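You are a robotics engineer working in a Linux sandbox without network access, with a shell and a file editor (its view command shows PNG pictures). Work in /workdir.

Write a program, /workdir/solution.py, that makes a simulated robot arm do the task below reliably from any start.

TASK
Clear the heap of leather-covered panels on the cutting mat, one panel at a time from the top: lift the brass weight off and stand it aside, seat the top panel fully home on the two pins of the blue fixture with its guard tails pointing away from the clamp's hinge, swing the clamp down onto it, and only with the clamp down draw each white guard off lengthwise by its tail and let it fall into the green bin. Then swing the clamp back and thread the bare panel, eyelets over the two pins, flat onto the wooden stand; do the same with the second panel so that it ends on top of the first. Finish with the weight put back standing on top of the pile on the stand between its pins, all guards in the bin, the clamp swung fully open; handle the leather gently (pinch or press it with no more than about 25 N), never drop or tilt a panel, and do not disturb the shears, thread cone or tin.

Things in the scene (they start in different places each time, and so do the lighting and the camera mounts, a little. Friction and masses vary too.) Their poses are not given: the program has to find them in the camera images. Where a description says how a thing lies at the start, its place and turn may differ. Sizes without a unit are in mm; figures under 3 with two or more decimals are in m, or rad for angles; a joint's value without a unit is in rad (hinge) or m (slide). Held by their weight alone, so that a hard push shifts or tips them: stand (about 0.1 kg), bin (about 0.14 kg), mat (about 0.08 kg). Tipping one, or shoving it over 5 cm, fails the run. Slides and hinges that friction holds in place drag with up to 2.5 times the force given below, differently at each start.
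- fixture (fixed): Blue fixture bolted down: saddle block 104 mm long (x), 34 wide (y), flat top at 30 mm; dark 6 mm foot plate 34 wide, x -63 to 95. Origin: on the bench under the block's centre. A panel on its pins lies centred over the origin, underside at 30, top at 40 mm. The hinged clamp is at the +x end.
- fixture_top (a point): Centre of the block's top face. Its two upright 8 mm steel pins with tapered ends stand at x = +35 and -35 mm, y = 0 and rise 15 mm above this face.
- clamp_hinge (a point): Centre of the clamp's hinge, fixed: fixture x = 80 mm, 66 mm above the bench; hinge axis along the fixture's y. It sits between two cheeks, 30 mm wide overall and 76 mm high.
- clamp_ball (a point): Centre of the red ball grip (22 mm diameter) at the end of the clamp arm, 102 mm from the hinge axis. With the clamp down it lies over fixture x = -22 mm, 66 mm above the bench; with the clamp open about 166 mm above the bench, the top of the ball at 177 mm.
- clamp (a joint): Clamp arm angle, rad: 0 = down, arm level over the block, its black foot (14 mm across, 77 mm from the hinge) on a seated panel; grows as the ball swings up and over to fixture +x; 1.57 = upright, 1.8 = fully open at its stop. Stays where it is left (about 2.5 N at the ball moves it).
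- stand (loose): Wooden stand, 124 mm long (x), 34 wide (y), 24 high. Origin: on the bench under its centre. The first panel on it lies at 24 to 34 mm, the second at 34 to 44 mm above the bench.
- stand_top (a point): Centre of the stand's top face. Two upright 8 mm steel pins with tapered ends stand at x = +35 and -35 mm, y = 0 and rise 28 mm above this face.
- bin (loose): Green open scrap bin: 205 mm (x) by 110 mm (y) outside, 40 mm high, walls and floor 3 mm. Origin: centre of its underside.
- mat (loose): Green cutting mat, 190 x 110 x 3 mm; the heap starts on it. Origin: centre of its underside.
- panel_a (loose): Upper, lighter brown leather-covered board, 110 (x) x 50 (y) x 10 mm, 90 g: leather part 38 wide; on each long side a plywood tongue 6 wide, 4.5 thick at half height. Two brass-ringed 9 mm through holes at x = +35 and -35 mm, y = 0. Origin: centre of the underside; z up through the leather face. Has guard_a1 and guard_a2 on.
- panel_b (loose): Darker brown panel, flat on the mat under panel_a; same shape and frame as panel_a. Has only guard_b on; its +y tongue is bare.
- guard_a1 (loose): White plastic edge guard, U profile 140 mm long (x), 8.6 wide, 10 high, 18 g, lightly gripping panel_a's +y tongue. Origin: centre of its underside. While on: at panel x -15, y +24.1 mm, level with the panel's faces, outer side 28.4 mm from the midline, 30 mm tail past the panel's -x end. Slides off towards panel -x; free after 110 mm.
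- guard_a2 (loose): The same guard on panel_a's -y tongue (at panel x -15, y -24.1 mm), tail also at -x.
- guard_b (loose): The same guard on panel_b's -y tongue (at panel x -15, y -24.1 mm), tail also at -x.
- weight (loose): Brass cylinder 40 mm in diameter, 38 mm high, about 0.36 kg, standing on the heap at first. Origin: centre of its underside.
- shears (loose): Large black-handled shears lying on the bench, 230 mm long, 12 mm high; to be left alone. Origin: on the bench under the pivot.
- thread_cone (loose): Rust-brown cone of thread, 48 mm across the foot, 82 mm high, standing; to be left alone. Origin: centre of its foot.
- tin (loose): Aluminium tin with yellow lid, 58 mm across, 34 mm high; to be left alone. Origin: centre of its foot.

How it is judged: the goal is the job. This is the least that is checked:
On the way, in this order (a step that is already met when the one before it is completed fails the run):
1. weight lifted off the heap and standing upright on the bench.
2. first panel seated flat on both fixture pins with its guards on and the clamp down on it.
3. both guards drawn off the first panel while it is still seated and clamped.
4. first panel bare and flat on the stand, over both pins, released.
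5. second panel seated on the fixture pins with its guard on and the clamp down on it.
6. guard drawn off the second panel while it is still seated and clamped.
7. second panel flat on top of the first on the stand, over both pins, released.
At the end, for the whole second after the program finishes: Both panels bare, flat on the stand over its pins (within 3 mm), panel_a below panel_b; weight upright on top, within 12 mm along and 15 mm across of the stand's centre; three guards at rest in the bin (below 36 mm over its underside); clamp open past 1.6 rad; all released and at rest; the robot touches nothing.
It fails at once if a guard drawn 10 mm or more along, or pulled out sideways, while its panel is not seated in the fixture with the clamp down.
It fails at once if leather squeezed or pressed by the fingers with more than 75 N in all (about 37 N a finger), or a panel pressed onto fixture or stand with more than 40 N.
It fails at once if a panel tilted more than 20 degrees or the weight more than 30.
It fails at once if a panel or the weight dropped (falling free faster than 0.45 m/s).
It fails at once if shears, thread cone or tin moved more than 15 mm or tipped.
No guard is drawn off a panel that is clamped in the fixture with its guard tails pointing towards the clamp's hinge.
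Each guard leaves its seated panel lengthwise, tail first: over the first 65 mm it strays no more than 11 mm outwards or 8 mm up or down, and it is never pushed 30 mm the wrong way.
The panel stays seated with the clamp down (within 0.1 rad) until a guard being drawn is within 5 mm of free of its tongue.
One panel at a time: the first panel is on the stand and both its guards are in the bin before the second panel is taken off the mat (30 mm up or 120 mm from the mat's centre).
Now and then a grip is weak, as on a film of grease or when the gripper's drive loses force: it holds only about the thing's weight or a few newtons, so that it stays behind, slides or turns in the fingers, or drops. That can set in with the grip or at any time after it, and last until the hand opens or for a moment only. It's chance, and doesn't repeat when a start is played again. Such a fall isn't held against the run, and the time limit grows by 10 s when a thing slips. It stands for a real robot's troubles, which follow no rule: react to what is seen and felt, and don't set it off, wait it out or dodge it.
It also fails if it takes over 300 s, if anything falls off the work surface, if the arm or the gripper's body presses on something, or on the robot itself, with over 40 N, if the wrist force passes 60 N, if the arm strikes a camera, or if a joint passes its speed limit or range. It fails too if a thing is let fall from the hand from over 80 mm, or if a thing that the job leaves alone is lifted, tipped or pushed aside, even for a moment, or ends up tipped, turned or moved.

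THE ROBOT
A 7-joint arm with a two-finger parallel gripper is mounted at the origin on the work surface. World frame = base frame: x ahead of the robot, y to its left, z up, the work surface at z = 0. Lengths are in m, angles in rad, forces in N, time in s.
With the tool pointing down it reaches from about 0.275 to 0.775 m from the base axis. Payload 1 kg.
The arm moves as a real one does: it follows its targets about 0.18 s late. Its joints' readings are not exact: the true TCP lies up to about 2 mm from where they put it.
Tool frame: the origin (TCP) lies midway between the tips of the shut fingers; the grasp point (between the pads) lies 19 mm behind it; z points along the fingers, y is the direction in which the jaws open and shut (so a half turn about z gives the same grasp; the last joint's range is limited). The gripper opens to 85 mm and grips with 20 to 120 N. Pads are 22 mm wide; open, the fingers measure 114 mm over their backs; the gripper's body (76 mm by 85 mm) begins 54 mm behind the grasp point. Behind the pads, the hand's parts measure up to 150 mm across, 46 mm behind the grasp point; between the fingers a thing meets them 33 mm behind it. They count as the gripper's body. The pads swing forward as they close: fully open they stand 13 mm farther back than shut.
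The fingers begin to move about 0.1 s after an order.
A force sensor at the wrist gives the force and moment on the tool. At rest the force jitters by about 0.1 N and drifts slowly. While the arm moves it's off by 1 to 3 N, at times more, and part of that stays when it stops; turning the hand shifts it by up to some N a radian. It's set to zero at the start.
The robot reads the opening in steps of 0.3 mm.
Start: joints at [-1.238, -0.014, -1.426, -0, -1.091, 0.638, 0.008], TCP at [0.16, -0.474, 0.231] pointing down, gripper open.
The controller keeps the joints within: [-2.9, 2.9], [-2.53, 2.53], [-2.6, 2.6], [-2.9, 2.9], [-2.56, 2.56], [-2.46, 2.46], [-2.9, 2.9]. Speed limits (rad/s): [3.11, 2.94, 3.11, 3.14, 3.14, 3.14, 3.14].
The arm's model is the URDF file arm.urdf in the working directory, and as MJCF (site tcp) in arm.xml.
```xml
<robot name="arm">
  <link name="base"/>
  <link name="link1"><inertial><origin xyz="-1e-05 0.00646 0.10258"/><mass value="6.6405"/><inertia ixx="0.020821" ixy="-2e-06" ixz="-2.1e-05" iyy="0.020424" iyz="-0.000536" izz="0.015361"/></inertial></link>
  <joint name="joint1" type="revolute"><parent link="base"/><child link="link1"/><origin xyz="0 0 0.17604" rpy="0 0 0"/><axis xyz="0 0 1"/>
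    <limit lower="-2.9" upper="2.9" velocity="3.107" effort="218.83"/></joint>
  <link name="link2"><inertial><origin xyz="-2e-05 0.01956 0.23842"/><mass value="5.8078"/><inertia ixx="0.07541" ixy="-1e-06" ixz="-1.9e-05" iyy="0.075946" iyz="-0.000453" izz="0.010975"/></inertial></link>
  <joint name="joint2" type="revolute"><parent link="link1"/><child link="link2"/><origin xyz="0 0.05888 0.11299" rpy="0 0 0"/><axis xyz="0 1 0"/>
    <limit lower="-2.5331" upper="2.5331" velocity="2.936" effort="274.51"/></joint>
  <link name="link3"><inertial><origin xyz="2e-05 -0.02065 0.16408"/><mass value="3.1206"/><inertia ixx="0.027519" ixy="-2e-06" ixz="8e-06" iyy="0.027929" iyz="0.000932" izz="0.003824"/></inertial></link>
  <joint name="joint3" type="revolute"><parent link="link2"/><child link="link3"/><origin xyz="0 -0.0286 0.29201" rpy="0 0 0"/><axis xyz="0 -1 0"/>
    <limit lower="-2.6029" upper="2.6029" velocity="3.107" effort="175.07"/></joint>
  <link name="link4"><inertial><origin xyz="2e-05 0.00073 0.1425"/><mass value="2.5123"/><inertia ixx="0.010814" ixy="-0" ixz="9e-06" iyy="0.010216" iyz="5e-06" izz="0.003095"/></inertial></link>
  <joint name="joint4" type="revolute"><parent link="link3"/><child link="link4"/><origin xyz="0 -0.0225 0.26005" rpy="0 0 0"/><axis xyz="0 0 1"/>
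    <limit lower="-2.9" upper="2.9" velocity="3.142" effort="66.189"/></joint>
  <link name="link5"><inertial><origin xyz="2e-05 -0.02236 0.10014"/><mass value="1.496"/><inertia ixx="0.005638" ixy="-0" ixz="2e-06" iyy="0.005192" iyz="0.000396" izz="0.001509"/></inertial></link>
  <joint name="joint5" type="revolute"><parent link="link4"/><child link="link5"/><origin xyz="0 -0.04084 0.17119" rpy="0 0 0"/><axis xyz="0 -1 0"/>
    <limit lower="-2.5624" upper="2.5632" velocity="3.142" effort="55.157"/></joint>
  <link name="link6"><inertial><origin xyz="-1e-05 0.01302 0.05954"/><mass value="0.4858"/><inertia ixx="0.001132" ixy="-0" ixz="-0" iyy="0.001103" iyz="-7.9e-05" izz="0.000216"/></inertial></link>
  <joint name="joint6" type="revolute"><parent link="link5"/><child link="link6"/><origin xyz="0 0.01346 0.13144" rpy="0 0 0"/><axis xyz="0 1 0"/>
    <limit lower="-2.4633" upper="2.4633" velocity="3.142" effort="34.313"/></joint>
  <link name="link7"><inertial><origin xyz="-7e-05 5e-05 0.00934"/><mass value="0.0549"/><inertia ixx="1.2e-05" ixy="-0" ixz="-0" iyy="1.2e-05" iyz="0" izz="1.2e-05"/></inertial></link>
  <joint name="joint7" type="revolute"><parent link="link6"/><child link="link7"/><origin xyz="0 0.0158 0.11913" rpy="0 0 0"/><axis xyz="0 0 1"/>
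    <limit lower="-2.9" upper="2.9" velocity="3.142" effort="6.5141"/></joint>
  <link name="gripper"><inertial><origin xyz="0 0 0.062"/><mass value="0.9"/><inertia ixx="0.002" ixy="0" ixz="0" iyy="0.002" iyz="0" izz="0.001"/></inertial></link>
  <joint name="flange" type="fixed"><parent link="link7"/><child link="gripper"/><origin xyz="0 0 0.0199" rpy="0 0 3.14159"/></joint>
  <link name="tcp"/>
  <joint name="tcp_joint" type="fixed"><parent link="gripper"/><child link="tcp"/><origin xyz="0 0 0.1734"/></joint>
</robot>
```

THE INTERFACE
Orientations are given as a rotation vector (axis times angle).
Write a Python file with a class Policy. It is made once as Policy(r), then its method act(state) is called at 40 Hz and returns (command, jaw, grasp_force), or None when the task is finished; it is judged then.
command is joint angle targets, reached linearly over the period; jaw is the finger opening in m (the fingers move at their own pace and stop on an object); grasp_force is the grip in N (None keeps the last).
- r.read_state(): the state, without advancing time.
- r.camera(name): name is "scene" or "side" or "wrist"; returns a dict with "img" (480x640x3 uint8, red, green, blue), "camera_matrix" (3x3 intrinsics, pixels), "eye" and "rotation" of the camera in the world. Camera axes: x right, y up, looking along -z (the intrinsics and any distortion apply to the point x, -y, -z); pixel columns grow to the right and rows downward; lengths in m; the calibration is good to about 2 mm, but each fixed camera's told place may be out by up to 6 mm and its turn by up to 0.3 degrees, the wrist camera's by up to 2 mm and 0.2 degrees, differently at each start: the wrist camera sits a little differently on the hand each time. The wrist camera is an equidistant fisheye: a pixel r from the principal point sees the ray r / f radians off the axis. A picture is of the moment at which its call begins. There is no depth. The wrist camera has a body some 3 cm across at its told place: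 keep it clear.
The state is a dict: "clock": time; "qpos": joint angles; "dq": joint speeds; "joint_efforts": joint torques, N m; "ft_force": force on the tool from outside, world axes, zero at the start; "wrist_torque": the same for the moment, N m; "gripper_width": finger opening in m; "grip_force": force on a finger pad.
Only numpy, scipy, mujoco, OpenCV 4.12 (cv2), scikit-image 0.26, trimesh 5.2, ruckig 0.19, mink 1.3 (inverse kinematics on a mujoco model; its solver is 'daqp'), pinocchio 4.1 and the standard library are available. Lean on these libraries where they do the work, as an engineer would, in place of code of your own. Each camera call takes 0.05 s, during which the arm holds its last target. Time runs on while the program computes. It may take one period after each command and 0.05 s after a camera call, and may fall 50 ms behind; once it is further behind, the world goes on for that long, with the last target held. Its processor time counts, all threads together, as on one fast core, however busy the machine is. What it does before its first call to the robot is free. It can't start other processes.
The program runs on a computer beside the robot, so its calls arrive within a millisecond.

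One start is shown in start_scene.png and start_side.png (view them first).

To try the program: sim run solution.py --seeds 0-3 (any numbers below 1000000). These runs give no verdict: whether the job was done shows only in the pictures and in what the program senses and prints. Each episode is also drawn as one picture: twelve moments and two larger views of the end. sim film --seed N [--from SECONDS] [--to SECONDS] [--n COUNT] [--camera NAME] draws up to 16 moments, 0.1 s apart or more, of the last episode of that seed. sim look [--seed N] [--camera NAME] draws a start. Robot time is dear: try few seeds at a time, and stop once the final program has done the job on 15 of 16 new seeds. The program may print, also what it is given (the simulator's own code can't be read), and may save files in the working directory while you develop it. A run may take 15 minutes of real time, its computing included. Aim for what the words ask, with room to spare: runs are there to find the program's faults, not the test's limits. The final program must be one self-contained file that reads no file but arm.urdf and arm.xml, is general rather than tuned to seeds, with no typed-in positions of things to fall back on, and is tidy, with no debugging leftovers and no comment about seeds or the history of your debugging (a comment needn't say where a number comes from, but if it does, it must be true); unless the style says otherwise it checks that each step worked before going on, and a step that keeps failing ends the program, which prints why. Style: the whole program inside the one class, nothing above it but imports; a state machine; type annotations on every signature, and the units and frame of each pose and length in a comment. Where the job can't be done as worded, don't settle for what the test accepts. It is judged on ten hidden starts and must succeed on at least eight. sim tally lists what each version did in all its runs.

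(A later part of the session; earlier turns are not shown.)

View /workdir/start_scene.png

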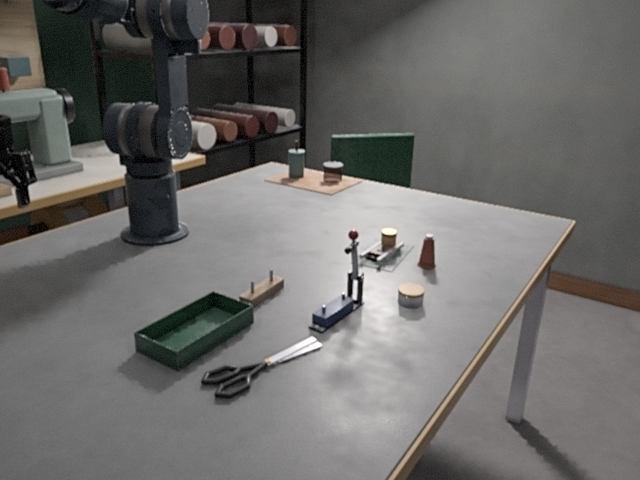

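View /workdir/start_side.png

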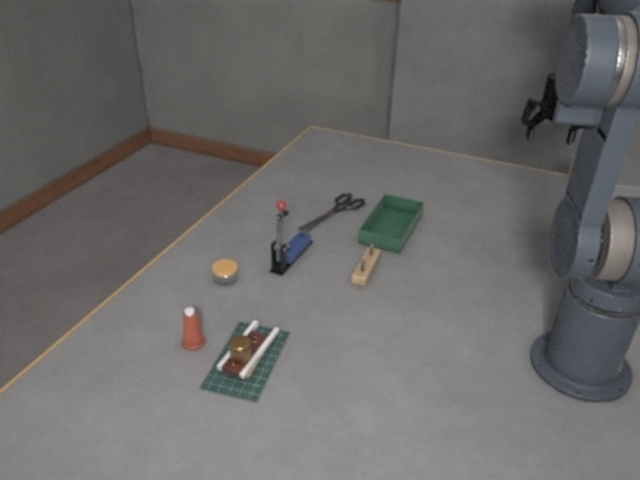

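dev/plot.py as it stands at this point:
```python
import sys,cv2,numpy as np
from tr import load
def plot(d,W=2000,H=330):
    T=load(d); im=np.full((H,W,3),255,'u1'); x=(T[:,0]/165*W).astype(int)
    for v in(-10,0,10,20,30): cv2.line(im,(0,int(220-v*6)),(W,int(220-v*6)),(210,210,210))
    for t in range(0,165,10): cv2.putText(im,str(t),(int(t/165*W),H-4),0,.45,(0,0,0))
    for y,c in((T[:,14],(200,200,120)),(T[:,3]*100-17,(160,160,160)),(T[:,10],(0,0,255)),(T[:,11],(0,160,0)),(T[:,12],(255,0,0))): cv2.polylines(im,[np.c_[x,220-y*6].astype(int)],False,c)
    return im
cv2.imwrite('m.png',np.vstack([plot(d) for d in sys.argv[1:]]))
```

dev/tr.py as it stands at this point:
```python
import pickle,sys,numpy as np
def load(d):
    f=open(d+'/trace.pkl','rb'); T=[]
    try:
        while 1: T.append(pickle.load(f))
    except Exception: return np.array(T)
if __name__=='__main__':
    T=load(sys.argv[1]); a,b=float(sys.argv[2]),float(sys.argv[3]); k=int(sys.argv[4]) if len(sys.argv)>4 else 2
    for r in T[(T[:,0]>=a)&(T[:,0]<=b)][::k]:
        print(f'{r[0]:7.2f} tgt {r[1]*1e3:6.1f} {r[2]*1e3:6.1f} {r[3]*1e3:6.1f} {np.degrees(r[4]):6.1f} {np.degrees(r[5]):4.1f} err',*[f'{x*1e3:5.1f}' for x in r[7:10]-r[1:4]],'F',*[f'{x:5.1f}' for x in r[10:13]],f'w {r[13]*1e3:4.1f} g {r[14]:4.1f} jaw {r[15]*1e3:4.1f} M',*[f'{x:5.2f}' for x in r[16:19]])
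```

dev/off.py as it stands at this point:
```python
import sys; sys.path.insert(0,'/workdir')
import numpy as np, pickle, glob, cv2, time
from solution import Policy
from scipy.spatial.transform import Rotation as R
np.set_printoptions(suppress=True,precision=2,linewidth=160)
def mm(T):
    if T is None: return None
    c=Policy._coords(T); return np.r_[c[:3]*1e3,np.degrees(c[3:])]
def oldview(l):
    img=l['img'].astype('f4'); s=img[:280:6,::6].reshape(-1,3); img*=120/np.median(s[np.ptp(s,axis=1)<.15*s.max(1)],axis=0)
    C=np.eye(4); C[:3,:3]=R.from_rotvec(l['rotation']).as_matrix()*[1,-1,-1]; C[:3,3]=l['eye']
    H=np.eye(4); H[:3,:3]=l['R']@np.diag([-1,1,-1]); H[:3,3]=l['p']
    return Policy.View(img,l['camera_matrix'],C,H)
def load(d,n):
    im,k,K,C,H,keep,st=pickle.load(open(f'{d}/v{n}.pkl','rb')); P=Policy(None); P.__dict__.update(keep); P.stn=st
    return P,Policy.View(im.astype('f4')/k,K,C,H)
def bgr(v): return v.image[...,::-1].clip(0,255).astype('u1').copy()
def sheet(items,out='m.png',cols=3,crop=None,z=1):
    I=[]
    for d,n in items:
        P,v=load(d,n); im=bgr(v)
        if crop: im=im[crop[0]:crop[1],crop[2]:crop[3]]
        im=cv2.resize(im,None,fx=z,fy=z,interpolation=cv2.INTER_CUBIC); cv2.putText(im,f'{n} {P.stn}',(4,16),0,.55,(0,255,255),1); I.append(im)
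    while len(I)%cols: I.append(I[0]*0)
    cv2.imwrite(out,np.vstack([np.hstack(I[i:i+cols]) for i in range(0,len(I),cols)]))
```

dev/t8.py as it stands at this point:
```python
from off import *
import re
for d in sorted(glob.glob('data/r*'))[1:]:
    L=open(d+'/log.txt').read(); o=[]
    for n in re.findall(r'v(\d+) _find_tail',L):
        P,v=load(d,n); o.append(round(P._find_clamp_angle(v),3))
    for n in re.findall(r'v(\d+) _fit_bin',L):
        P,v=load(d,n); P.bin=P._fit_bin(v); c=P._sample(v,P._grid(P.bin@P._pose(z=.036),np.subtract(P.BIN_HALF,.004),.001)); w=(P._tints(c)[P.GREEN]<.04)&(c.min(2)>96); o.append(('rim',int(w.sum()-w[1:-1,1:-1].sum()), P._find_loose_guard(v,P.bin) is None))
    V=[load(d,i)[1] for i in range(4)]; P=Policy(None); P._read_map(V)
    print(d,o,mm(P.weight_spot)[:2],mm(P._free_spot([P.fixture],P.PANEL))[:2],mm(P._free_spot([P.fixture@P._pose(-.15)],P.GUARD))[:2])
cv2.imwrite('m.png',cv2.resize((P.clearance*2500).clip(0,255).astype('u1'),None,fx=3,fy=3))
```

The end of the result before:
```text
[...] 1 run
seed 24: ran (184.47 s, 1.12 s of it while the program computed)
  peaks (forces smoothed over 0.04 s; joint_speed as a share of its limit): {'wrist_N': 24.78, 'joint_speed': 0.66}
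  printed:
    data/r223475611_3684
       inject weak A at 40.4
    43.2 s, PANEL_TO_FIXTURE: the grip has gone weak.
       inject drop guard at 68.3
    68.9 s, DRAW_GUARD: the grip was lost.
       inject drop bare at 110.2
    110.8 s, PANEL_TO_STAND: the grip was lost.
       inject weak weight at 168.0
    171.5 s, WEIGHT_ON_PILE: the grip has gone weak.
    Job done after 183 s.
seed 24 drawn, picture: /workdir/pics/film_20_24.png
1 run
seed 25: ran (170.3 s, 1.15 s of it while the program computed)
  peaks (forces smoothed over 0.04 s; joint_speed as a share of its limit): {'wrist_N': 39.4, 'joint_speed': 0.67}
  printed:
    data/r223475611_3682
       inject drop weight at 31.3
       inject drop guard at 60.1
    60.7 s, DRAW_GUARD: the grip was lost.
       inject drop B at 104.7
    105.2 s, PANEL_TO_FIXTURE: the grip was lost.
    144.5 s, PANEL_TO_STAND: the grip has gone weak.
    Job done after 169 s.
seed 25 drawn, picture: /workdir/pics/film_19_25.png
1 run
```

```bash
cd /workdir; grep -A22 -m1 -B2 "7[45].* == _back" data/r223475608_3678/log.txt; echo; grep -A16 "_back" data/r223475611_3682/log.txt; echo;  grep -A8 "_back" data/r223475611_3684/log.txt;  python dev/plot.py data/r223475611_3682 data/r223475611_3684; python dev/tr.py data/r223475611_3682 141 145 4
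```

View /workdir/m.png

```text
  71.4   v21 _find_clamp_angle 0.014999999999999972
  73.5   grasp 7.6 33.1 [-0.4 -0.2  2.4]
  74.9 == _back_off
  75.9 == _draw_guard
  77.2   v22 _find_tail -0.14699999999999996
  77.2   v22 _find_clamp_angle 0.014999999999999972
  81.2   grasp 7.6 33.5 [-0.   0.2  0.6]
  85.3 == _guard_to_bin
  86.5   v23 _fit_bin [ 540.  -256.     0.    84.2   -0.     0. ]
  87.5   v24 _find_loose_guard None
  88.7   v25 _find_loose_guard None
  89.9   v26 _find_loose_guard None
  91.3   v27 _find_loose_guard None
  92.6   v28 _find_loose_guard None
  93.9   v29 _find_loose_guard None
  93.9 == _back_off
  94.7 == _guard_to_bin
  95.7   v30 _fit_bin [ 540.  -256.     0.    84.2   -0.     0. ]
  96.7   v31 _find_loose_guard None
  97.9   v32 _find_loose_guard None
  99.1   v33 _find_loose_guard None
 100.5   v34 _find_loose_guard None
 101.8   v35 _find_loose_guard None
 103.1   v36 _find_loose_guard None
 103.1 == _back_off

  60.7 == _back_off
  61.6 == _draw_guard
  63.1   v18 _find_tail None
  63.1 == _guard_to_bin
  64.5   v19 _fit_bin [457.8 -80.3   0.   94.8  -0.    0. ]
  64.5 white 1.18
  64.5 == _draw_guard
  65.9   v20 _find_tail -0.08499999999999991
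  65.9   v20 _find_clamp_angle 0.009999999999999967
  68.0   grasp 7.6 33.1 [0.3 0.4 1.5]
  73.4 == _guard_to_bin
  74.7   v21 _fit_bin [457.8 -80.1   0.   94.9  -0.    0. ]
  74.7 white 2.25
  74.7 == _draw_guard
  76.1 == _open_clamp
  76.9   v23 _find_clamp_angle 0.00499999999999997
  78.7   grasp 20.4 23.5 [-1.   1.   4.4]
--
 105.2 == _back_off
 106.2 == _panel_to_fixture
 107.0   v31 _find_panel [694.7 -92.8  29.2  87.3   0.3  -0. ]
 107.0 == _close_clamp
 108.6   v32 _find_clamp_angle 1.794999999999999
 110.4   grasp 20.4 23.4 [-0.9  0.3  4.8]
 114.6 == _close_clamp
 115.0   v33 _find_clamp_angle 0.00499999999999997
 115.0 == _draw_guard
 115.9   v34 _find_tail -0.08499999999999991
 115.9   v34 _find_clamp_angle 0.009999999999999967
 118.1   grasp 7.6 33.1 [-0.2  0.2  1.6]
 123.5 == _guard_to_bin
 124.8   v35 _fit_bin [457.7 -80.3   0.   95.   -0.    0. ]
 124.8 white 3.41
 124.8 == _draw_guard
 126.3 == _open_clamp
--
 144.5 == _back_off
 145.4 == _panel_to_stand
 148.4   v42 _find_panel [ 419.7 -340.     0.    87.2   -0.     0. ]
 152.3   grasp 49.4 20.7 [-1.1  0.5  9.3]
 154.6   v43 _held_panel [-0.4  0.3  2.  -0.   0.   0. ]
 157.2   thread True [ 0.   0.   0.2 -0.  -0.   0. ] [-2.1  1.2  6.1]
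 157.9 == _panel_to_stand
 158.8   v44 _find_panel [ 523.3 -318.8   34.    95.1   -0.     0. ]
 158.8 == _weight_on_pile
 160.8   v45 _find_weight [535.9  88.4   0.   88.2  -0.    0. ]
 163.2   grasp 39.2 30.2 [-4.7 -1.1 17.4]
 167.9 == _weight_on_pile
 168.9   v46 _find_weight [ 523.6 -318.7   44.    95.1   -0.     0. ]

  43.2 == _back_off
  44.1 == _panel_to_fixture
  45.1   v13 _find_panel [563.5 -83.3   0.   90.3  -0.    0. ]
  48.8   grasp 55.3 21.8 [-1.1  0.5  7.8]
  51.1   v14 _held_panel [ 3.9  0.4  3.1  0.  -0.   0. ]
  53.5   thread True [ 0.1 -0.1  0.3 -0.  -0.  -0. ] [-1.2  0.5  4.7]
  54.2 == _panel_to_fixture
  55.1   v15 _find_panel [666.4 -27.5  30.   90.3  -0.    0. ]
  55.1 == _close_clamp
--
  68.9 == _back_off
  69.8 == _draw_guard
  71.1   v19 _find_tail None
  71.1 == _guard_to_bin
  72.5   v20 _fit_bin [441.5 -56.2   0.   88.4  -0.    0. ]
  73.9   v21 _find_loose_guard [ 622.8 -176.5    0.    84.5   -0.     0. ]
  80.0   grasp 8.9 32.7 [-1.5  0.9  6.2]
  83.0 white 0.0
  83.0 == _guard_to_bin
--
 110.8 == _back_off
 111.7 == _panel_to_stand
 112.5   v32 _find_panel [ 514.8 -252.1   22.1   81.6   -0.4    0. ]
 112.5 == _panel_to_fixture
 114.5   v33 _find_panel [493.7 236.6   3.   87.3  -0.    0. ]
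 116.5   grasp 52.3 21.1 [-0.6 -0.2  8.7]
 119.7   v34 _held_panel [ 2.1  1.9  2.5  0.  -0.   0. ]
 122.1   thread True [ 0.  -0.1  0.3  0.   0.  -0. ] [-1.1  0.4  4.7]
 122.8 == _panel_to_fixture
--
 171.5 == _back_off
 172.4 == _weight_on_pile
 173.8   v48 _find_weight [379.6 108.1   0.   90.3  -0.    0. ]
 177.8   grasp 38.8 31.9 [-0.9 -0.4 17.1]
 182.1 == _weight_on_pile
 183.1   v49 _find_weight [ 515.  -252.1   44.    81.7   -0.     0. ]
 141.01 tgt  607.7 -207.7   68.0   91.3  0.0 err  35.6  44.8   2.8 F   0.6   0.6  -0.7 w 49.4 g 21.7 jaw  0.0 M  0.03 -0.03 -0.00
 141.11 tgt  580.5 -243.5   68.0   92.5  0.0 err  36.5  45.3   3.2 F   0.7   0.7  -0.4 w 49.4 g 21.7 jaw  0.0 M  0.01 -0.00 -0.00
 141.21 tgt  556.0 -275.8   68.0   93.6  0.0 err  34.3  41.9   3.6 F  -0.4  -0.5  -2.1 w 49.4 g 21.7 jaw  0.0 M -0.02  0.02 -0.01
 141.31 tgt  538.0 -299.5   68.0   94.4  0.0 err  27.1  32.6   3.7 F  -0.8  -0.3  -1.1 w 49.4 g 21.7 jaw  0.0 M -0.06  0.06 -0.01
 141.41 tgt  527.3 -313.6   68.0   94.9  0.0 err  17.9  21.0   3.7 F  -0.2  -0.7  -1.4 w 49.4 g 21.7 jaw  0.0 M -0.08  0.07 -0.01
 141.51 tgt  523.5 -318.6   66.5   95.1  0.0 err   8.8   9.4   5.1 F   0.2  -0.0  -0.3 w 49.4 g 21.7 jaw  0.0 M -0.08  0.07  0.00
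 141.61 tgt  523.3 -318.9   62.3   95.1  0.0 err   3.7   2.1   7.9 F  -1.1  -0.4  -0.6 w 49.7 g  5.9 jaw  0.0 M -0.05  0.04 -0.01
 141.71 tgt  523.3 -318.9   62.3   95.1  0.0 err   1.9   1.1   4.9 F  -0.0   0.1  -0.6 w 49.0 g 25.2 jaw  0.0 M -0.01  0.01 -0.00
 141.81 tgt  523.3 -318.9   63.7   95.1  0.0 err   1.1   1.5   2.3 F  -0.1   0.4  -0.8 w 49.0 g 25.2 jaw  0.0 M  0.00  0.00 -0.00
 141.91 tgt  522.7 -319.0   67.4   95.0  0.0 err   1.6   1.3  -1.4 F   0.1   0.3  -0.5 w 49.0 g 25.2 jaw  0.0 M -0.00  0.00 -0.00
 142.01 tgt  515.5 -320.5   68.0   94.5  0.0 err   8.2   1.9  -2.0 F   0.5   0.4  -0.3 w 49.0 g 25.2 jaw  0.0 M  0.01 -0.03 -0.01
 142.11 tgt  497.0 -324.3   68.0   93.1  0.0 err  20.4   4.2  -2.6 F   1.2   0.4  -0.1 w 49.0 g 25.3 jaw  0.0 M  0.02 -0.08  0.00
 142.21 tgt  470.4 -329.7   68.0   91.0  0.0 err  30.8   6.3  -2.8 F   1.1  -0.0  -1.9 w 49.0 g 25.3 jaw  0.0 M  0.02 -0.08  0.00
 142.31 tgt  444.2 -335.1   68.0   89.0  0.0 err  32.5   6.7  -2.6 F   1.1  -0.2  -1.9 w 49.0 g 25.3 jaw  0.0 M  0.00 -0.02 -0.00
 142.41 tgt  426.7 -338.6   67.8   87.6  0.0 err  24.0   5.1  -2.0 F  -0.8  -0.2  -0.5 w 49.0 g 25.3 jaw  0.0 M -0.01  0.06  0.01
 142.51 tgt  420.4 -339.9   62.9   87.2  0.0 err  10.8   2.6   3.0 F  -0.5  -0.2   0.3 w 49.0 g 25.3 jaw  0.0 M -0.01  0.10 -0.00
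 142.61 tgt  420.0 -340.0   48.8   87.1  0.0 err   3.1   0.2  14.2 F  -0.1   0.2  -0.0 w 49.0 g 25.3 jaw  0.0 M -0.03  0.04 -0.00
 142.71 tgt  420.0 -340.0   32.3   87.1  0.0 err   1.7  -0.3  22.0 F   0.0   0.1   0.1 w 49.0 g 25.3 jaw  0.0 M -0.00  0.02 -0.00
 142.81 tgt  420.0 -340.0   22.4   87.1  0.0 err   1.9  -0.5  17.0 F   0.7  -0.4  -0.9 w 49.0 g 25.3 jaw  0.0 M -0.01 -0.02 -0.00
 142.91 tgt  420.0 -340.0   20.8   87.1  0.0 err  -0.4   1.4   4.6 F  -0.0   0.3  -2.0 w 49.0 g 25.3 jaw  0.0 M  0.01  0.02 -0.00
 143.01 tgt  420.0 -340.0   20.1   87.1  0.0 err  -1.1   1.6   0.4 F  -0.4   0.1  -1.0 w 49.0 g 25.3 jaw  0.0 M  0.01  0.02 -0.00
 143.11 tgt  420.0 -340.0   18.7   87.1  0.0 err   0.1   0.3   1.8 F  -0.1  -0.3  -0.5 w 49.0 g 25.3 jaw  0.0 M  0.00 -0.00 -0.00
 143.21 tgt  420.0 -340.0   17.3   87.1  0.0 err   0.9  -0.5   3.0 F   0.1  -0.1  -0.7 w 49.0 g 25.3 jaw  0.0 M -0.00 -0.01  0.00
 143.31 tgt  420.0 -340.0   15.9   87.1  0.0 err   0.7  -0.5   2.8 F  -0.0   0.1  -0.3 w 49.0 g 25.3 jaw  0.0 M  0.00 -0.00 -0.00
 143.41 tgt  420.0 -340.0   14.5   87.1  0.0 err   0.2  -0.1   2.2 F  -0.0  -0.1  -0.6 w 49.0 g 25.3 jaw  0.0 M -0.00  0.01  0.00
 143.51 tgt  420.0 -340.0   13.1   87.1  0.0 err   0.1   0.0   1.9 F  -0.5  -0.1  -0.6 w 49.0 g 25.3 jaw  0.0 M  0.00 -0.00  0.00
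 143.61 tgt  420.0 -340.0   11.7   87.1  0.0 err   0.1  -0.0   1.8 F  -0.2  -0.1  -0.7 w 49.0 g 25.3 jaw  0.0 M  0.00 -0.01 -0.00
 143.71 tgt  420.0 -340.0   10.3   87.1  0.0 err   0.1  -0.0   1.8 F  -0.1   0.1  -0.6 w 49.0 g 25.3 jaw  0.0 M -0.00 -0.00  0.00
 143.81 tgt  420.0 -340.0    8.9   87.1  0.0 err   0.0  -0.0   1.8 F  -0.3   0.0  -0.7 w 49.0 g 25.3 jaw  0.0 M  0.01 -0.00 -0.00
 143.91 tgt  420.0 -340.0    7.5   87.1  0.0 err   0.0   0.0   1.8 F  -0.2   0.1  -0.8 w 49.0 g 25.3 jaw  0.0 M  0.01 -0.00  0.00
 144.01 tgt  420.0 -340.0    6.1   87.1  0.0 err   0.0   0.0   1.8 F   0.2   0.0  -0.6 w 49.0 g 25.3 jaw  0.0 M  0.00  0.00  0.00
 144.11 tgt  420.0 -340.0    4.7   87.1  0.0 err   0.0   0.0   1.7 F  -0.2  -0.1  -0.8 w 49.0 g 25.3 jaw  0.0 M  0.00  0.00 -0.00
 144.21 tgt  420.0 -340.0    3.3   87.1  0.0 err   0.0   0.0   1.7 F  -0.1   0.0  -0.6 w 49.0 g 25.3 jaw  0.0 M  0.01 -0.00  0.01
 144.31 tgt  420.0 -340.0    1.9   87.1  0.0 err   0.0   0.0   1.7 F  -0.3   0.1  -0.8 w 49.0 g 25.3 jaw  0.0 M  0.00 -0.00 -0.00
 144.41 tgt  420.0 -340.0    1.2   87.1  0.0 err   0.0   0.0   1.0 F  -0.1  -0.2  -0.7 w 49.0 g 25.3 jaw  0.0 M -0.00 -0.00 -0.00
 144.51 tgt  420.0 -340.0    1.2   87.1  0.0 err  -0.1   0.1   0.1 F  -0.2  -0.1  -0.7 w 49.0 g 25.3 jaw  0.0 M  0.01  0.00 -0.00
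 144.61 tgt  420.0 -340.0    1.2   87.1  0.0 err  -0.1   0.1  -0.0 F  -0.0   0.1  -0.7 w 49.0 g 25.3 jaw 62.3 M  0.00  0.00 -0.00
 144.71 tgt  420.0 -340.0    1.2   87.1  0.0 err  -0.0   0.0  -0.0 F  -0.2  -0.1   0.2 w 58.6 g  0.0 jaw 62.3 M -0.00  0.00 -0.00
 144.81 tgt  420.0 -340.0    1.9   87.1  0.0 err  -0.0   0.0  -0.7 F   0.1   0.0   0.2 w 62.2 g  0.0 jaw 62.3 M  0.01 -0.00 -0.00
 144.91 tgt  420.0 -340.0    8.3   87.1  0.0 err  -0.0   0.0  -7.1 F  -0.2   0.1   0.3 w 62.5 g  0.0 jaw 62.3 M  0.00  0.00  0.00
```

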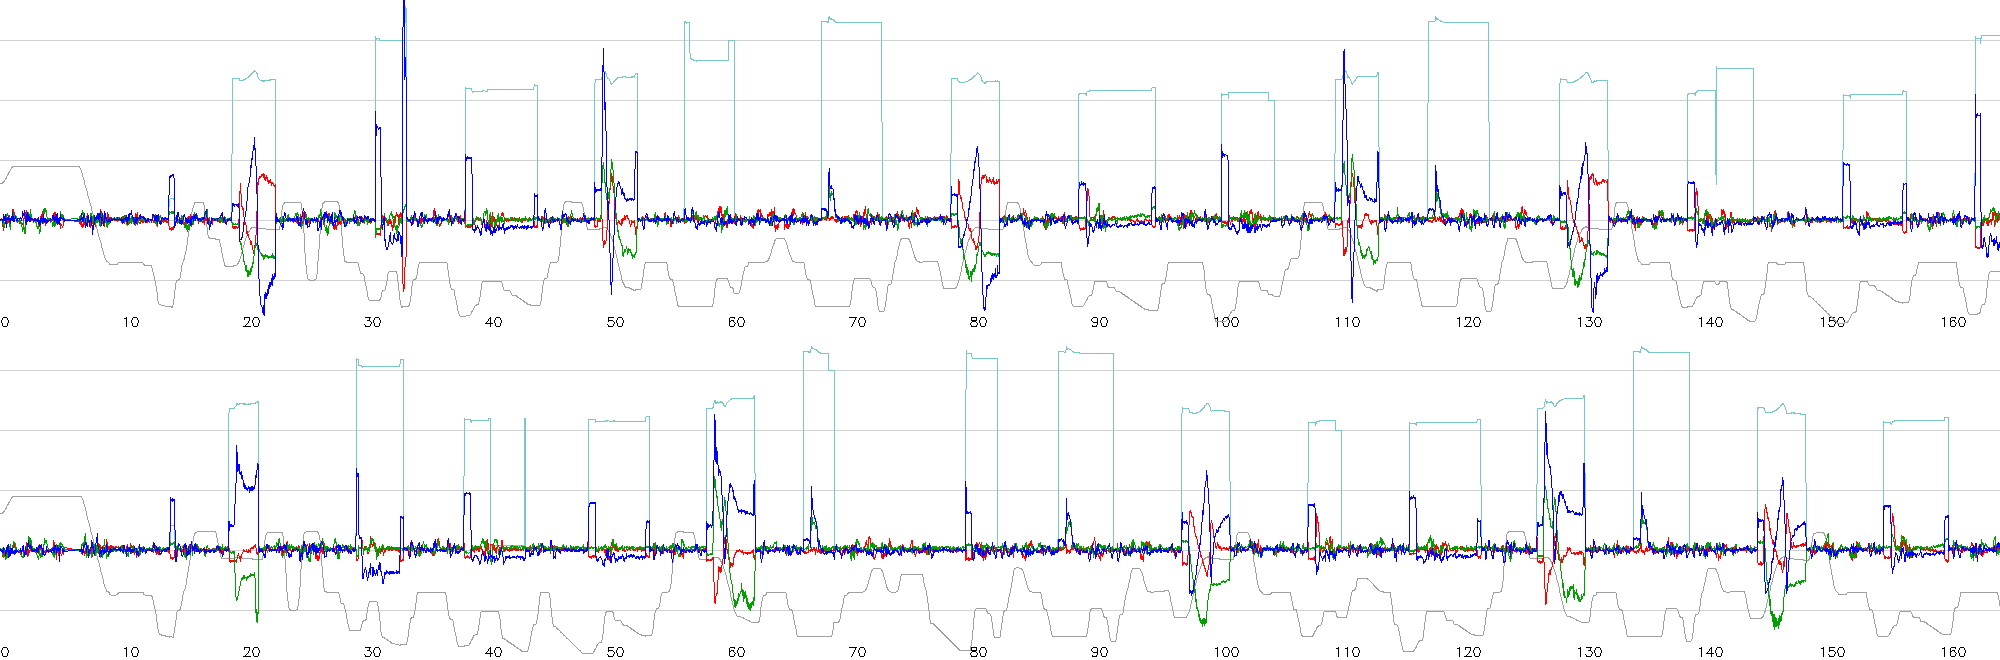

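```bash
cd /workdir; cat > dev/t9.py <<'E'
from off import *
import re
for d in sorted(glob.glob('data/r*'))[2:]:
    L=open(d+'/log.txt').read(); o=[]; h=[]; sh=[]
    for n,z in re.findall(r'v(\d+) _find_panel \[ *\S+ +\S+ +(\S+)',L):
        P,v=load(d,n); P._levelled=lambda p,h:p; r=P._find_panel(v,P.panel)
        o.append(f'{float(z):.0f}:'+('None' if r is None else f'{r[2,3]*1e3-round(float(z)):.1f}/{mm(r)[4]:.1f}'))
    for n,z in re.findall(r'v(\d+) _held_panel \[ *\S+ +\S+ +(\S+)',L):
        P,v=load(d,n); P._levelled=lambda p,h:p; r=P._held_panel(v,P._pose(.002*len(P.guards_on),.0017*(len(P.guards_on)==1),float(z)/1e3)); h.append(f'{r[2,3]*1e3-float(z):.1f}/{mm(r)[4]:.1f}')
    for n in re.findall(r'v(\d+) _fit_bin',L)[:3]:
        P,v=load(d,n); f=P._fit
        def g(*a):
            r=f(*a); sh.append(round(r[1],2)); return r
        P._fit=g; P._fit_bin(v)
    print(d[-12:],*o[:9],'| held',*h[:4],sh)
sheet([('data/r223475608_3678',23),('data/r223475608_3678',0),('data/r223475611_3684',21)])
E
python dev/t9.py
```

View /workdir/m.png

```text
1118752_9928 16:-1.4/0.1 28:3.8/0.6 32:-0.7/0.2 25:-0.7/-1.1 -0:1.7/-7.7 9:-9.1/-4.7 3:0.6/-0.8 26:4.8/-0.5 30:1.2/-0.1 | held 3.1/-0.7 [0.93, 0.82, 0.88]
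131339_15618 13:0.3/-0.0 13:0.1/-0.3 30:0.2/0.2 30:-0.4/0.1 24:-0.8/-0.4 3:-0.3/-0.5 3:-0.2/-0.7 30:-0.2/-0.1 30:-0.0/0.2 | held 0.7/-0.0 0.4/-0.2 0.5/-0.1 0.6/-0.1 [0.83, 0.86, 0.88]
131341_15615 13:-0.7/0.2 13:-1.4/0.1 10:-0.1/-2.1 8:None | held -1.5/-0.0 -1.3/0.1 -1.2/0.1 -0.9/0.1 []
131341_15620 13:-0.9/0.0 12:-0.4/-1.5 12:-0.4/-2.6 10:1.3/-2.1 11:0.6/-1.7 11:0.4/-2.4 11:-0.0/-2.5 | held -0.9/0.2 -0.8/0.4 -0.6/0.1 []
131662_15622 13:0.9/0.4 13:0.7/0.6 30:-0.1/0.1 30:-0.5/-0.0 24:-0.6/0.0 3:-0.1/-0.1 3:0.2/0.0 30:-0.2/-0.1 30:-0.2/0.0 | held 0.4/0.3 0.2/0.1 0.3/0.1 0.3/0.1 [0.62, 0.68, 0.79]
800174_26032 13:-0.8/0.4 30:-1.6/0.4 30:-2.1/-0.1 24:-2.5/-0.2 3:-2.2/-0.6 30:-1.5/0.3 30:-1.9/-0.1 34:-1.8/-0.1 | held -1.5/-0.0 -1.3/-0.1 -1.3/0.2 -1.1/0.0 [0.61, 0.61, 0.62]
800174_26034 13:-0.7/0.1 30:-0.6/0.4 30:-0.6/0.7 24:-1.1/0.1 3:-1.3/-0.3 30:-0.8/0.1 30:-0.6/0.4 34:-0.9/0.1 | held -0.9/0.3 -0.4/-0.1 -0.8/0.3 -0.3/-0.1 [0.6, 0.61, 0.63]
800264_26037 13:-0.6/-0.2 30:-0.6/-0.2 30:-0.6/0.0 24:-0.9/-0.3 3:-1.3/-0.6 30:-0.5/-0.1 30:-0.6/-0.1 34:-1.1/-0.4 | held -0.1/0.8 -0.0/-0.2 -0.2/-0.1 0.2/-0.1 [0.95, 0.95, 0.94]
800391_26042 13:0.2/0.0 30:0.0/0.2 30:-0.6/0.1 24:-1.3/-0.5 3:-0.8/-0.6 30:-0.6/-0.2 30:-0.6/0.1 34:-0.9/0.0 | held -0.4/0.2 -0.1/-0.2 0.1/-0.3 -0.0/-0.1 [0.54, 0.5, 0.48]
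3475608_3678 13:-0.3/0.4 30:-0.9/0.0 | held -0.8/0.3 [0.23, 0.22, 0.26]
3475611_3682 13:-0.8/0.5 30:-0.9/0.3 30:-1.2/0.2 24:-1.4/0.5 3:-1.2/0.1 29:0.1/0.3 29:-0.1/0.2 0:-1.8/-0.3 34:-1.4/0.0 | held -1.2/0.2 -0.8/0.0 -1.4/0.1 -1.4/0.2 [0.52, 0.54, 0.53]
3475611_3684 13:-1.1/0.1 0:-1.7/-0.3 30:-0.8/0.5 30:-1.2/0.0 22:0.1/-0.4 3:-1.6/-0.3 30:-1.1/0.4 30:-1.3/0.2 32:0.6/-0.0 | held -1.3/0.3 -1.1/0.1 -0.8/-0.3 [0.46, 0.42, 0.54]
3475623_3688 13:-0.5/0.2 11:-0.3/12.6 16:-0.1/15.6 30:-0.7/0.1 30:-1.2/0.1 31:-2.5/-0.1 24:-2.0/-0.4 3:-1.4/-0.5 30:-1.7/-0.2 | held 0.5/0.7 -2.0/-0.2 -1.0/-0.1 -0.9/-0.3 [0.58, 0.49, 0.46]
```

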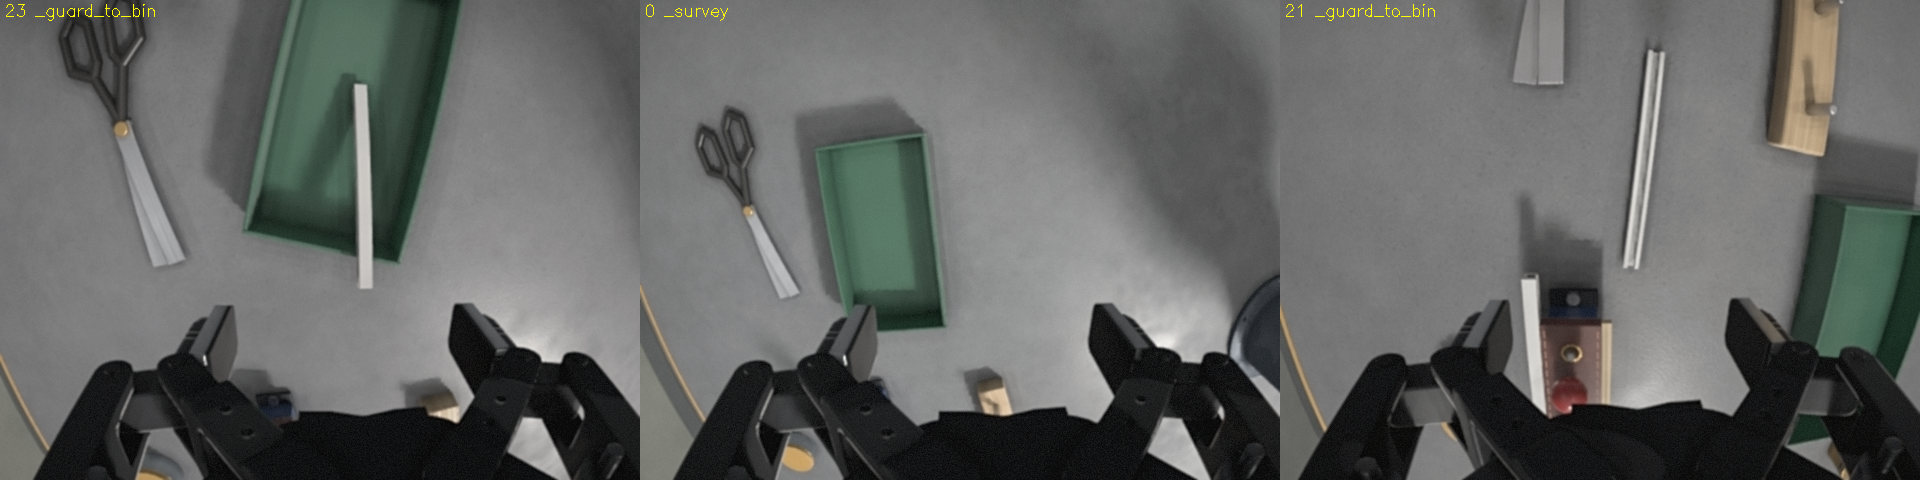

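```bash
cd /workdir; head -2 data/r223475608_3678/log.txt; python dev/tr.py data/r223475608_3678 81.2 85.4 4; sim film --seed 22 --from 82 --to 85 --n 12 --camera scene
```

```text
   0.0 == _survey
   5.3 fixture[608.   -4.    0.   96.3  -0.    0. ] stand[452.   16.    0.   96.3  -0.    0. ] bin[ 540.  -256.     0.    84.2   -0.     0. ] heap[472.  260.    0.   76.2  -0.    0. ] cone[708.  256.    0.   44.1  -0.    0. ] weight_spot[376.  116.    0.   96.3  -0.    0. ]
  81.20 tgt  592.6 -139.8   26.3   93.7  0.0 err  -0.0   0.1  -0.1 F  -0.3   0.2   0.9 w  7.6 g 33.5 jaw  0.0 M  0.04  0.03  0.03
  81.30 tgt  592.6 -139.9   26.3   93.7  0.0 err  -0.1   0.2  -0.1 F  -0.2   0.0   0.5 w  7.6 g 33.5 jaw  0.0 M  0.04  0.02  0.02
  81.40 tgt  592.7 -141.5   26.2   93.7  0.0 err  -0.2   1.7  -0.0 F   0.5   0.9   0.8 w  7.6 g 33.5 jaw  0.0 M  0.18 -0.02 -0.00
  81.50 tgt  593.0 -145.0   26.2   93.7  0.0 err  -0.6   4.0  -0.4 F   0.5   2.1   1.9 w  7.6 g 33.6 jaw  0.0 M  0.44 -0.08 -0.03
  81.60 tgt  593.3 -150.2   26.3   93.7  0.0 err  -1.5   8.2  -1.8 F   0.8  13.9   7.8 w  7.6 g 34.3 jaw  0.0 M  2.70 -0.19 -0.08
  81.70 tgt  593.8 -157.2   26.5   93.7  0.0 err  -1.9  13.6  -2.5 F   0.3  15.0   8.2 w  7.6 g 34.4 jaw  0.0 M  3.03 -0.09 -0.09
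  81.80 tgt  594.3 -166.0   26.6   93.7  0.0 err  -1.9  15.7  -2.6 F   0.1  11.2   5.5 w  7.6 g 34.1 jaw  0.0 M  2.18 -0.01 -0.05
  81.90 tgt  595.0 -175.9   26.6   93.7  0.0 err  -1.8  16.7  -2.8 F  -0.4   5.2   2.7 w  7.6 g 33.8 jaw  0.0 M  1.08  0.00 -0.02
  82.00 tgt  595.6 -185.9   26.6   93.7  0.0 err  -1.9  15.8  -2.8 F   0.1   1.5   1.4 w  7.6 g 33.7 jaw  0.0 M  0.33  0.00  0.00
  82.10 tgt  596.2 -195.0   26.5   93.7  0.0 err  -1.7  12.9  -2.0 F  -0.6   0.1   1.2 w  7.6 g 33.6 jaw  0.0 M  0.16  0.00  0.01
  82.20 tgt  596.7 -202.3   26.5   93.7  0.0 err  -0.9  10.1  -1.2 F   0.5   0.4  -0.6 w  7.6 g 33.4 jaw  0.0 M  0.07 -0.05  0.01
  82.30 tgt  597.1 -207.8   26.5   93.7  0.0 err  -0.6   7.7  -0.8 F   0.3   0.4   0.2 w  7.6 g 33.4 jaw  0.0 M  0.06 -0.05  0.01
  82.40 tgt  597.3 -211.4   26.5   93.7  0.0 err  -0.5   5.5  -0.6 F   0.2   0.6  -0.3 w  7.6 g 33.4 jaw  0.0 M  0.06 -0.05  0.01
  82.50 tgt  597.4 -213.3   26.5   93.7  0.0 err  -0.3   3.3  -0.4 F   0.6   0.2  -0.2 w  7.6 g 33.4 jaw  0.0 M  0.06 -0.04 -0.00
  82.60 tgt  597.4 -213.6   26.5   93.7  0.0 err  -0.1   1.2  -0.2 F   0.2   0.8  -0.2 w  7.6 g 33.5 jaw  0.0 M  0.06 -0.05  0.01
  82.70 tgt  597.4 -213.6   28.0   93.7  0.0 err  -0.0   0.5  -1.6 F   0.1   0.6  -0.0 w  7.6 g 33.4 jaw  0.0 M  0.07 -0.05  0.01
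  82.80 tgt  597.4 -213.6   37.7   93.7  0.0 err  -0.3   0.6 -10.8 F   0.3   0.5  -0.4 w  7.6 g 33.4 jaw  0.0 M  0.09 -0.06  0.00
  82.90 tgt  597.4 -213.6   53.8   93.7  0.0 err  -1.3   0.8 -22.8 F   0.1  -0.1  -1.8 w  7.6 g 33.4 jaw  0.0 M  0.07 -0.05  0.01
  83.00 tgt  597.0 -214.1   67.4   93.7  0.0 err  -1.1   1.3 -22.2 F  -0.9   0.2  -0.6 w  7.6 g 33.5 jaw  0.0 M  0.00  0.00  0.00
  83.10 tgt  592.4 -219.7   71.9   93.1  0.0 err   5.9   5.2  -9.0 F  -0.2   0.3   0.6 w  7.6 g 33.5 jaw  0.0 M  0.01 -0.04 -0.00
  83.20 tgt  580.2 -234.3   72.0   91.7  0.0 err  16.4  14.5   1.0 F   0.4   0.5   0.5 w  7.6 g 33.5 jaw  0.0 M  0.05 -0.06  0.00
  83.30 tgt  561.6 -256.6   72.0   89.5  0.0 err  24.0  24.1   3.7 F   0.5  -0.0  -0.1 w  7.6 g 33.5 jaw  0.0 M  0.05 -0.05  0.00
  83.40 tgt  541.7 -280.5   72.0   87.2  0.0 err  25.5  28.0   2.3 F  -1.0   0.1   0.2 w  7.6 g 33.5 jaw  0.0 M  0.01 -0.02  0.01
  83.50 tgt  526.1 -299.2   72.0   85.4  0.0 err  21.1  23.5   1.8 F  -0.2  -0.2  -0.3 w  7.6 g 33.5 jaw  0.0 M -0.03  0.02  0.00
  83.60 tgt  518.1 -308.8   71.8   84.4  0.0 err  12.5  13.2   2.3 F  -0.9  -0.7  -0.2 w  7.6 g 33.5 jaw  0.0 M -0.07  0.04  0.00
  83.70 tgt  516.4 -310.9   67.5   84.2  0.0 err   4.6   3.3   6.5 F  -0.5  -0.9   0.6 w  7.6 g 33.5 jaw  0.0 M -0.08  0.05  0.01
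  83.80 tgt  516.4 -310.9   60.4   84.2  0.0 err   1.6  -0.2  10.6 F  -0.5  -0.1   0.2 w  7.6 g 33.5 jaw  0.0 M -0.04  0.01  0.00
  83.90 tgt  516.4 -310.9   58.0   84.2  0.0 err   0.6   0.2   8.6 F  -0.2   0.3   0.0 w  7.6 g 33.5 jaw  0.0 M -0.01 -0.00 -0.00
  84.00 tgt  516.4 -310.9   57.8   84.2  0.0 err   0.1   0.5   4.2 F  -0.2   0.0  -0.5 w  7.6 g 33.5 jaw  0.0 M -0.01 -0.00  0.00
  84.10 tgt  516.4 -310.9   53.0   84.2  0.0 err   0.2   0.4   6.6 F  -0.2   0.4   0.3 w  7.6 g 33.5 jaw  0.0 M -0.01  0.00 -0.00
  84.20 tgt  516.4 -310.9   39.9   84.2  0.0 err   1.4  -0.3  15.7 F  -0.3  -0.5   0.8 w  7.6 g 33.5 jaw  0.0 M -0.02 -0.01 -0.01
  84.30 tgt  516.4 -310.9   25.7   84.2  0.0 err   1.5  -0.6  18.6 F   0.4  -0.1   0.9 w  7.6 g 33.5 jaw  0.0 M -0.02 -0.02  0.00
  84.40 tgt  516.4 -310.9   18.6   84.2  0.0 err  -0.1  -0.1  10.6 F   0.5  -1.0   2.0 w  7.6 g 33.9 jaw  0.0 M  0.07 -0.17 -0.09
  84.50 tgt  516.4 -310.9   18.0   84.2  0.0 err  -1.5   0.5   1.4 F   0.9  -0.2   2.2 w  7.6 g 34.0 jaw 20.6 M  0.21 -0.19 -0.10
  84.60 tgt  516.4 -310.9   18.0   84.2  0.0 err  -1.3   0.4  -0.5 F   0.3   1.0   2.8 w  7.6 g 34.1 jaw 20.6 M  0.38 -0.09 -0.02
  84.70 tgt  516.4 -310.9   18.0   84.2  0.0 err  -0.8   0.1  -0.5 F  -0.3   0.2  -0.0 w 19.7 g  0.0 jaw 20.6 M -0.00 -0.01  0.00
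  84.80 tgt  516.4 -310.9   19.5   84.2  0.0 err  -0.6  -0.1  -1.9 F  -0.0  -0.1   0.3 w 20.7 g  0.0 jaw 20.6 M -0.01 -0.01  0.00
  84.90 tgt  516.4 -310.9   29.2   84.2  0.0 err  -0.6  -0.1 -11.6 F  -0.0  -0.1   0.2 w 20.7 g  0.0 jaw 20.6 M -0.00 -0.01  0.00
  85.00 tgt  516.4 -310.9   45.2   84.2  0.0 err  -2.4   1.0 -24.5 F   0.3  -0.3  -0.7 w 20.7 g  0.0 jaw 20.6 M  0.00  0.00 -0.00
  85.10 tgt  516.4 -310.9   58.6   84.2  0.0 err  -3.3   1.5 -23.6 F  -0.3   0.7   0.4 w 20.7 g  0.0 jaw 20.6 M  0.01  0.02 -0.00
  85.20 tgt  516.4 -310.9   62.9   84.2  0.0 err   0.4  -0.6  -9.4 F  -0.5  -0.1   1.2 w 20.7 g  0.0 jaw 20.6 M -0.01 -0.02 -0.00
  85.30 tgt  516.4 -310.9   63.0   84.2  0.0 err   2.3  -1.4  -0.0 F  -0.0  -0.3   1.1 w 20.7 g  0.0 jaw 85.0 M -0.01 -0.02 -0.00
  85.40 tgt  516.4 -310.9   65.9   84.2  0.0 err   1.1  -0.6  -2.3 F  -0.2  -0.2   0.6 w 23.0 g  0.0 jaw 85.0 M -0.01 -0.00  0.00
picture: /workdir/pics/part_0_22.png
```

View /workdir/pics/part_0_22.png

```bash
cd /workdir/dev; python -c "
from off import *
import os; os.chdir('..')
d='data/r223475608_3678'
sheet([(d,n) for n in (0,1,12,13,21,22)])"; cd ..; head -40 data/r223475608_3678/log.txt | cut -c1-90 | tail -26
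```

View /workdir/m.png

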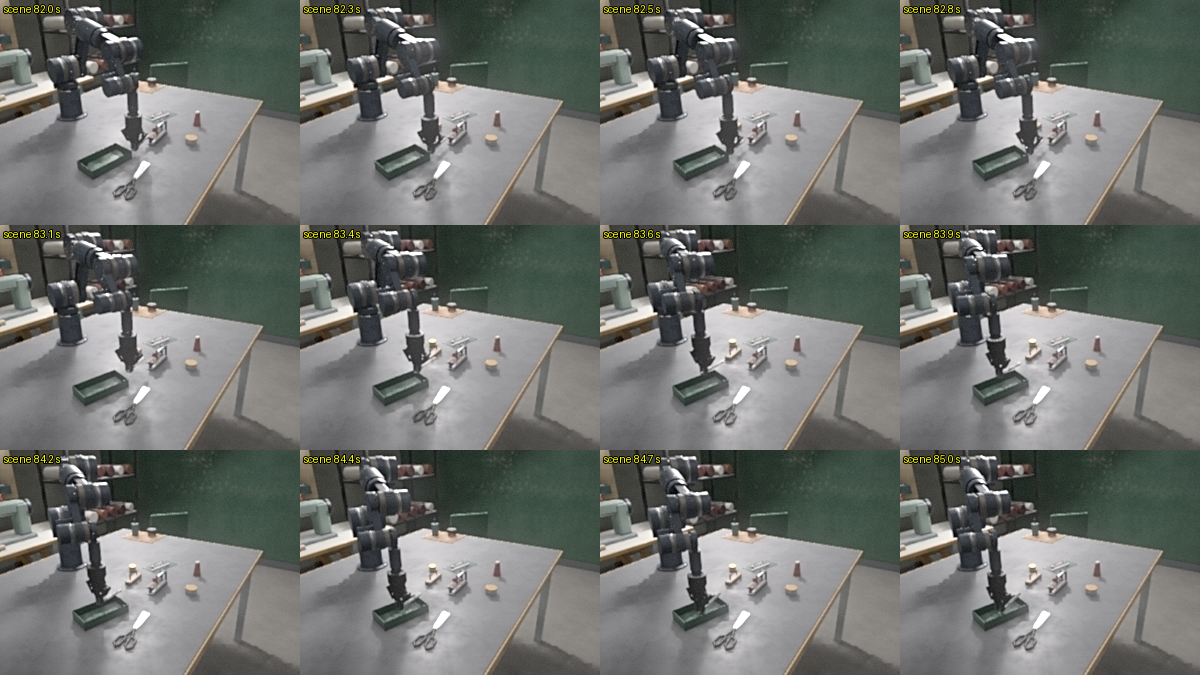

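```text
  25.1   v9 _fit_fixture [608.1  -5.    0.   93.8  -0.    0. ]
  25.1 == _weight_aside
  28.0   v10 _find_weight [469.8 238.1  23.   76.2  -0.    0. ]
  30.4   grasp 38.8 31.1 [-3.2 -1.6 16.2]
  32.3 == _back_off
  33.2 == _weight_aside
  34.5   v11 _find_weight [296.2  83.4   0.   96.3  -0.    0. ]
  35.6   v12 _find_weight [296.7  83.9   0.   96.3  -0.    0. ]
  39.7   grasp 39.2 30.7 [-4.3 -2.1 22.7]
  43.7 == _weight_aside
  45.1   v13 _find_weight [375.6 116.    0.   96.3  -0.    0. ]
  45.1 == _panel_to_fixture
  46.3   v14 _find_panel [470.5 254.7  13.   80.5  -0.    0. ]
  48.2   grasp 55.3 21.6 [-1.  -0.9 10.4]
  51.4   v15 _held_panel [ 4.3  0.4  3.1  0.2 -0.   0. ]
  53.8   thread True [ 0.3 -0.1  0.3  0.  -0.  -0. ] [-1.1  0.2  5.8]
  54.5 == _panel_to_fixture
  55.4   v16 _find_panel [608.   -4.5  30.   93.7  -0.    0. ]
  55.4 == _close_clamp
  57.0   v17 _find_clamp_angle 1.799999999999999
  58.9   grasp 20.4 23.7 [-2.7 -1.2  4.5]
  60.5 == _back_off
  61.6 == _close_clamp
  63.0   v18 _find_clamp_angle 0.9599999999999995
  63.7   v19 _find_clamp_angle 0.9599999999999995
  67.2   grasp 20.4 23.6 [-1.9 -1.   4.1]
```

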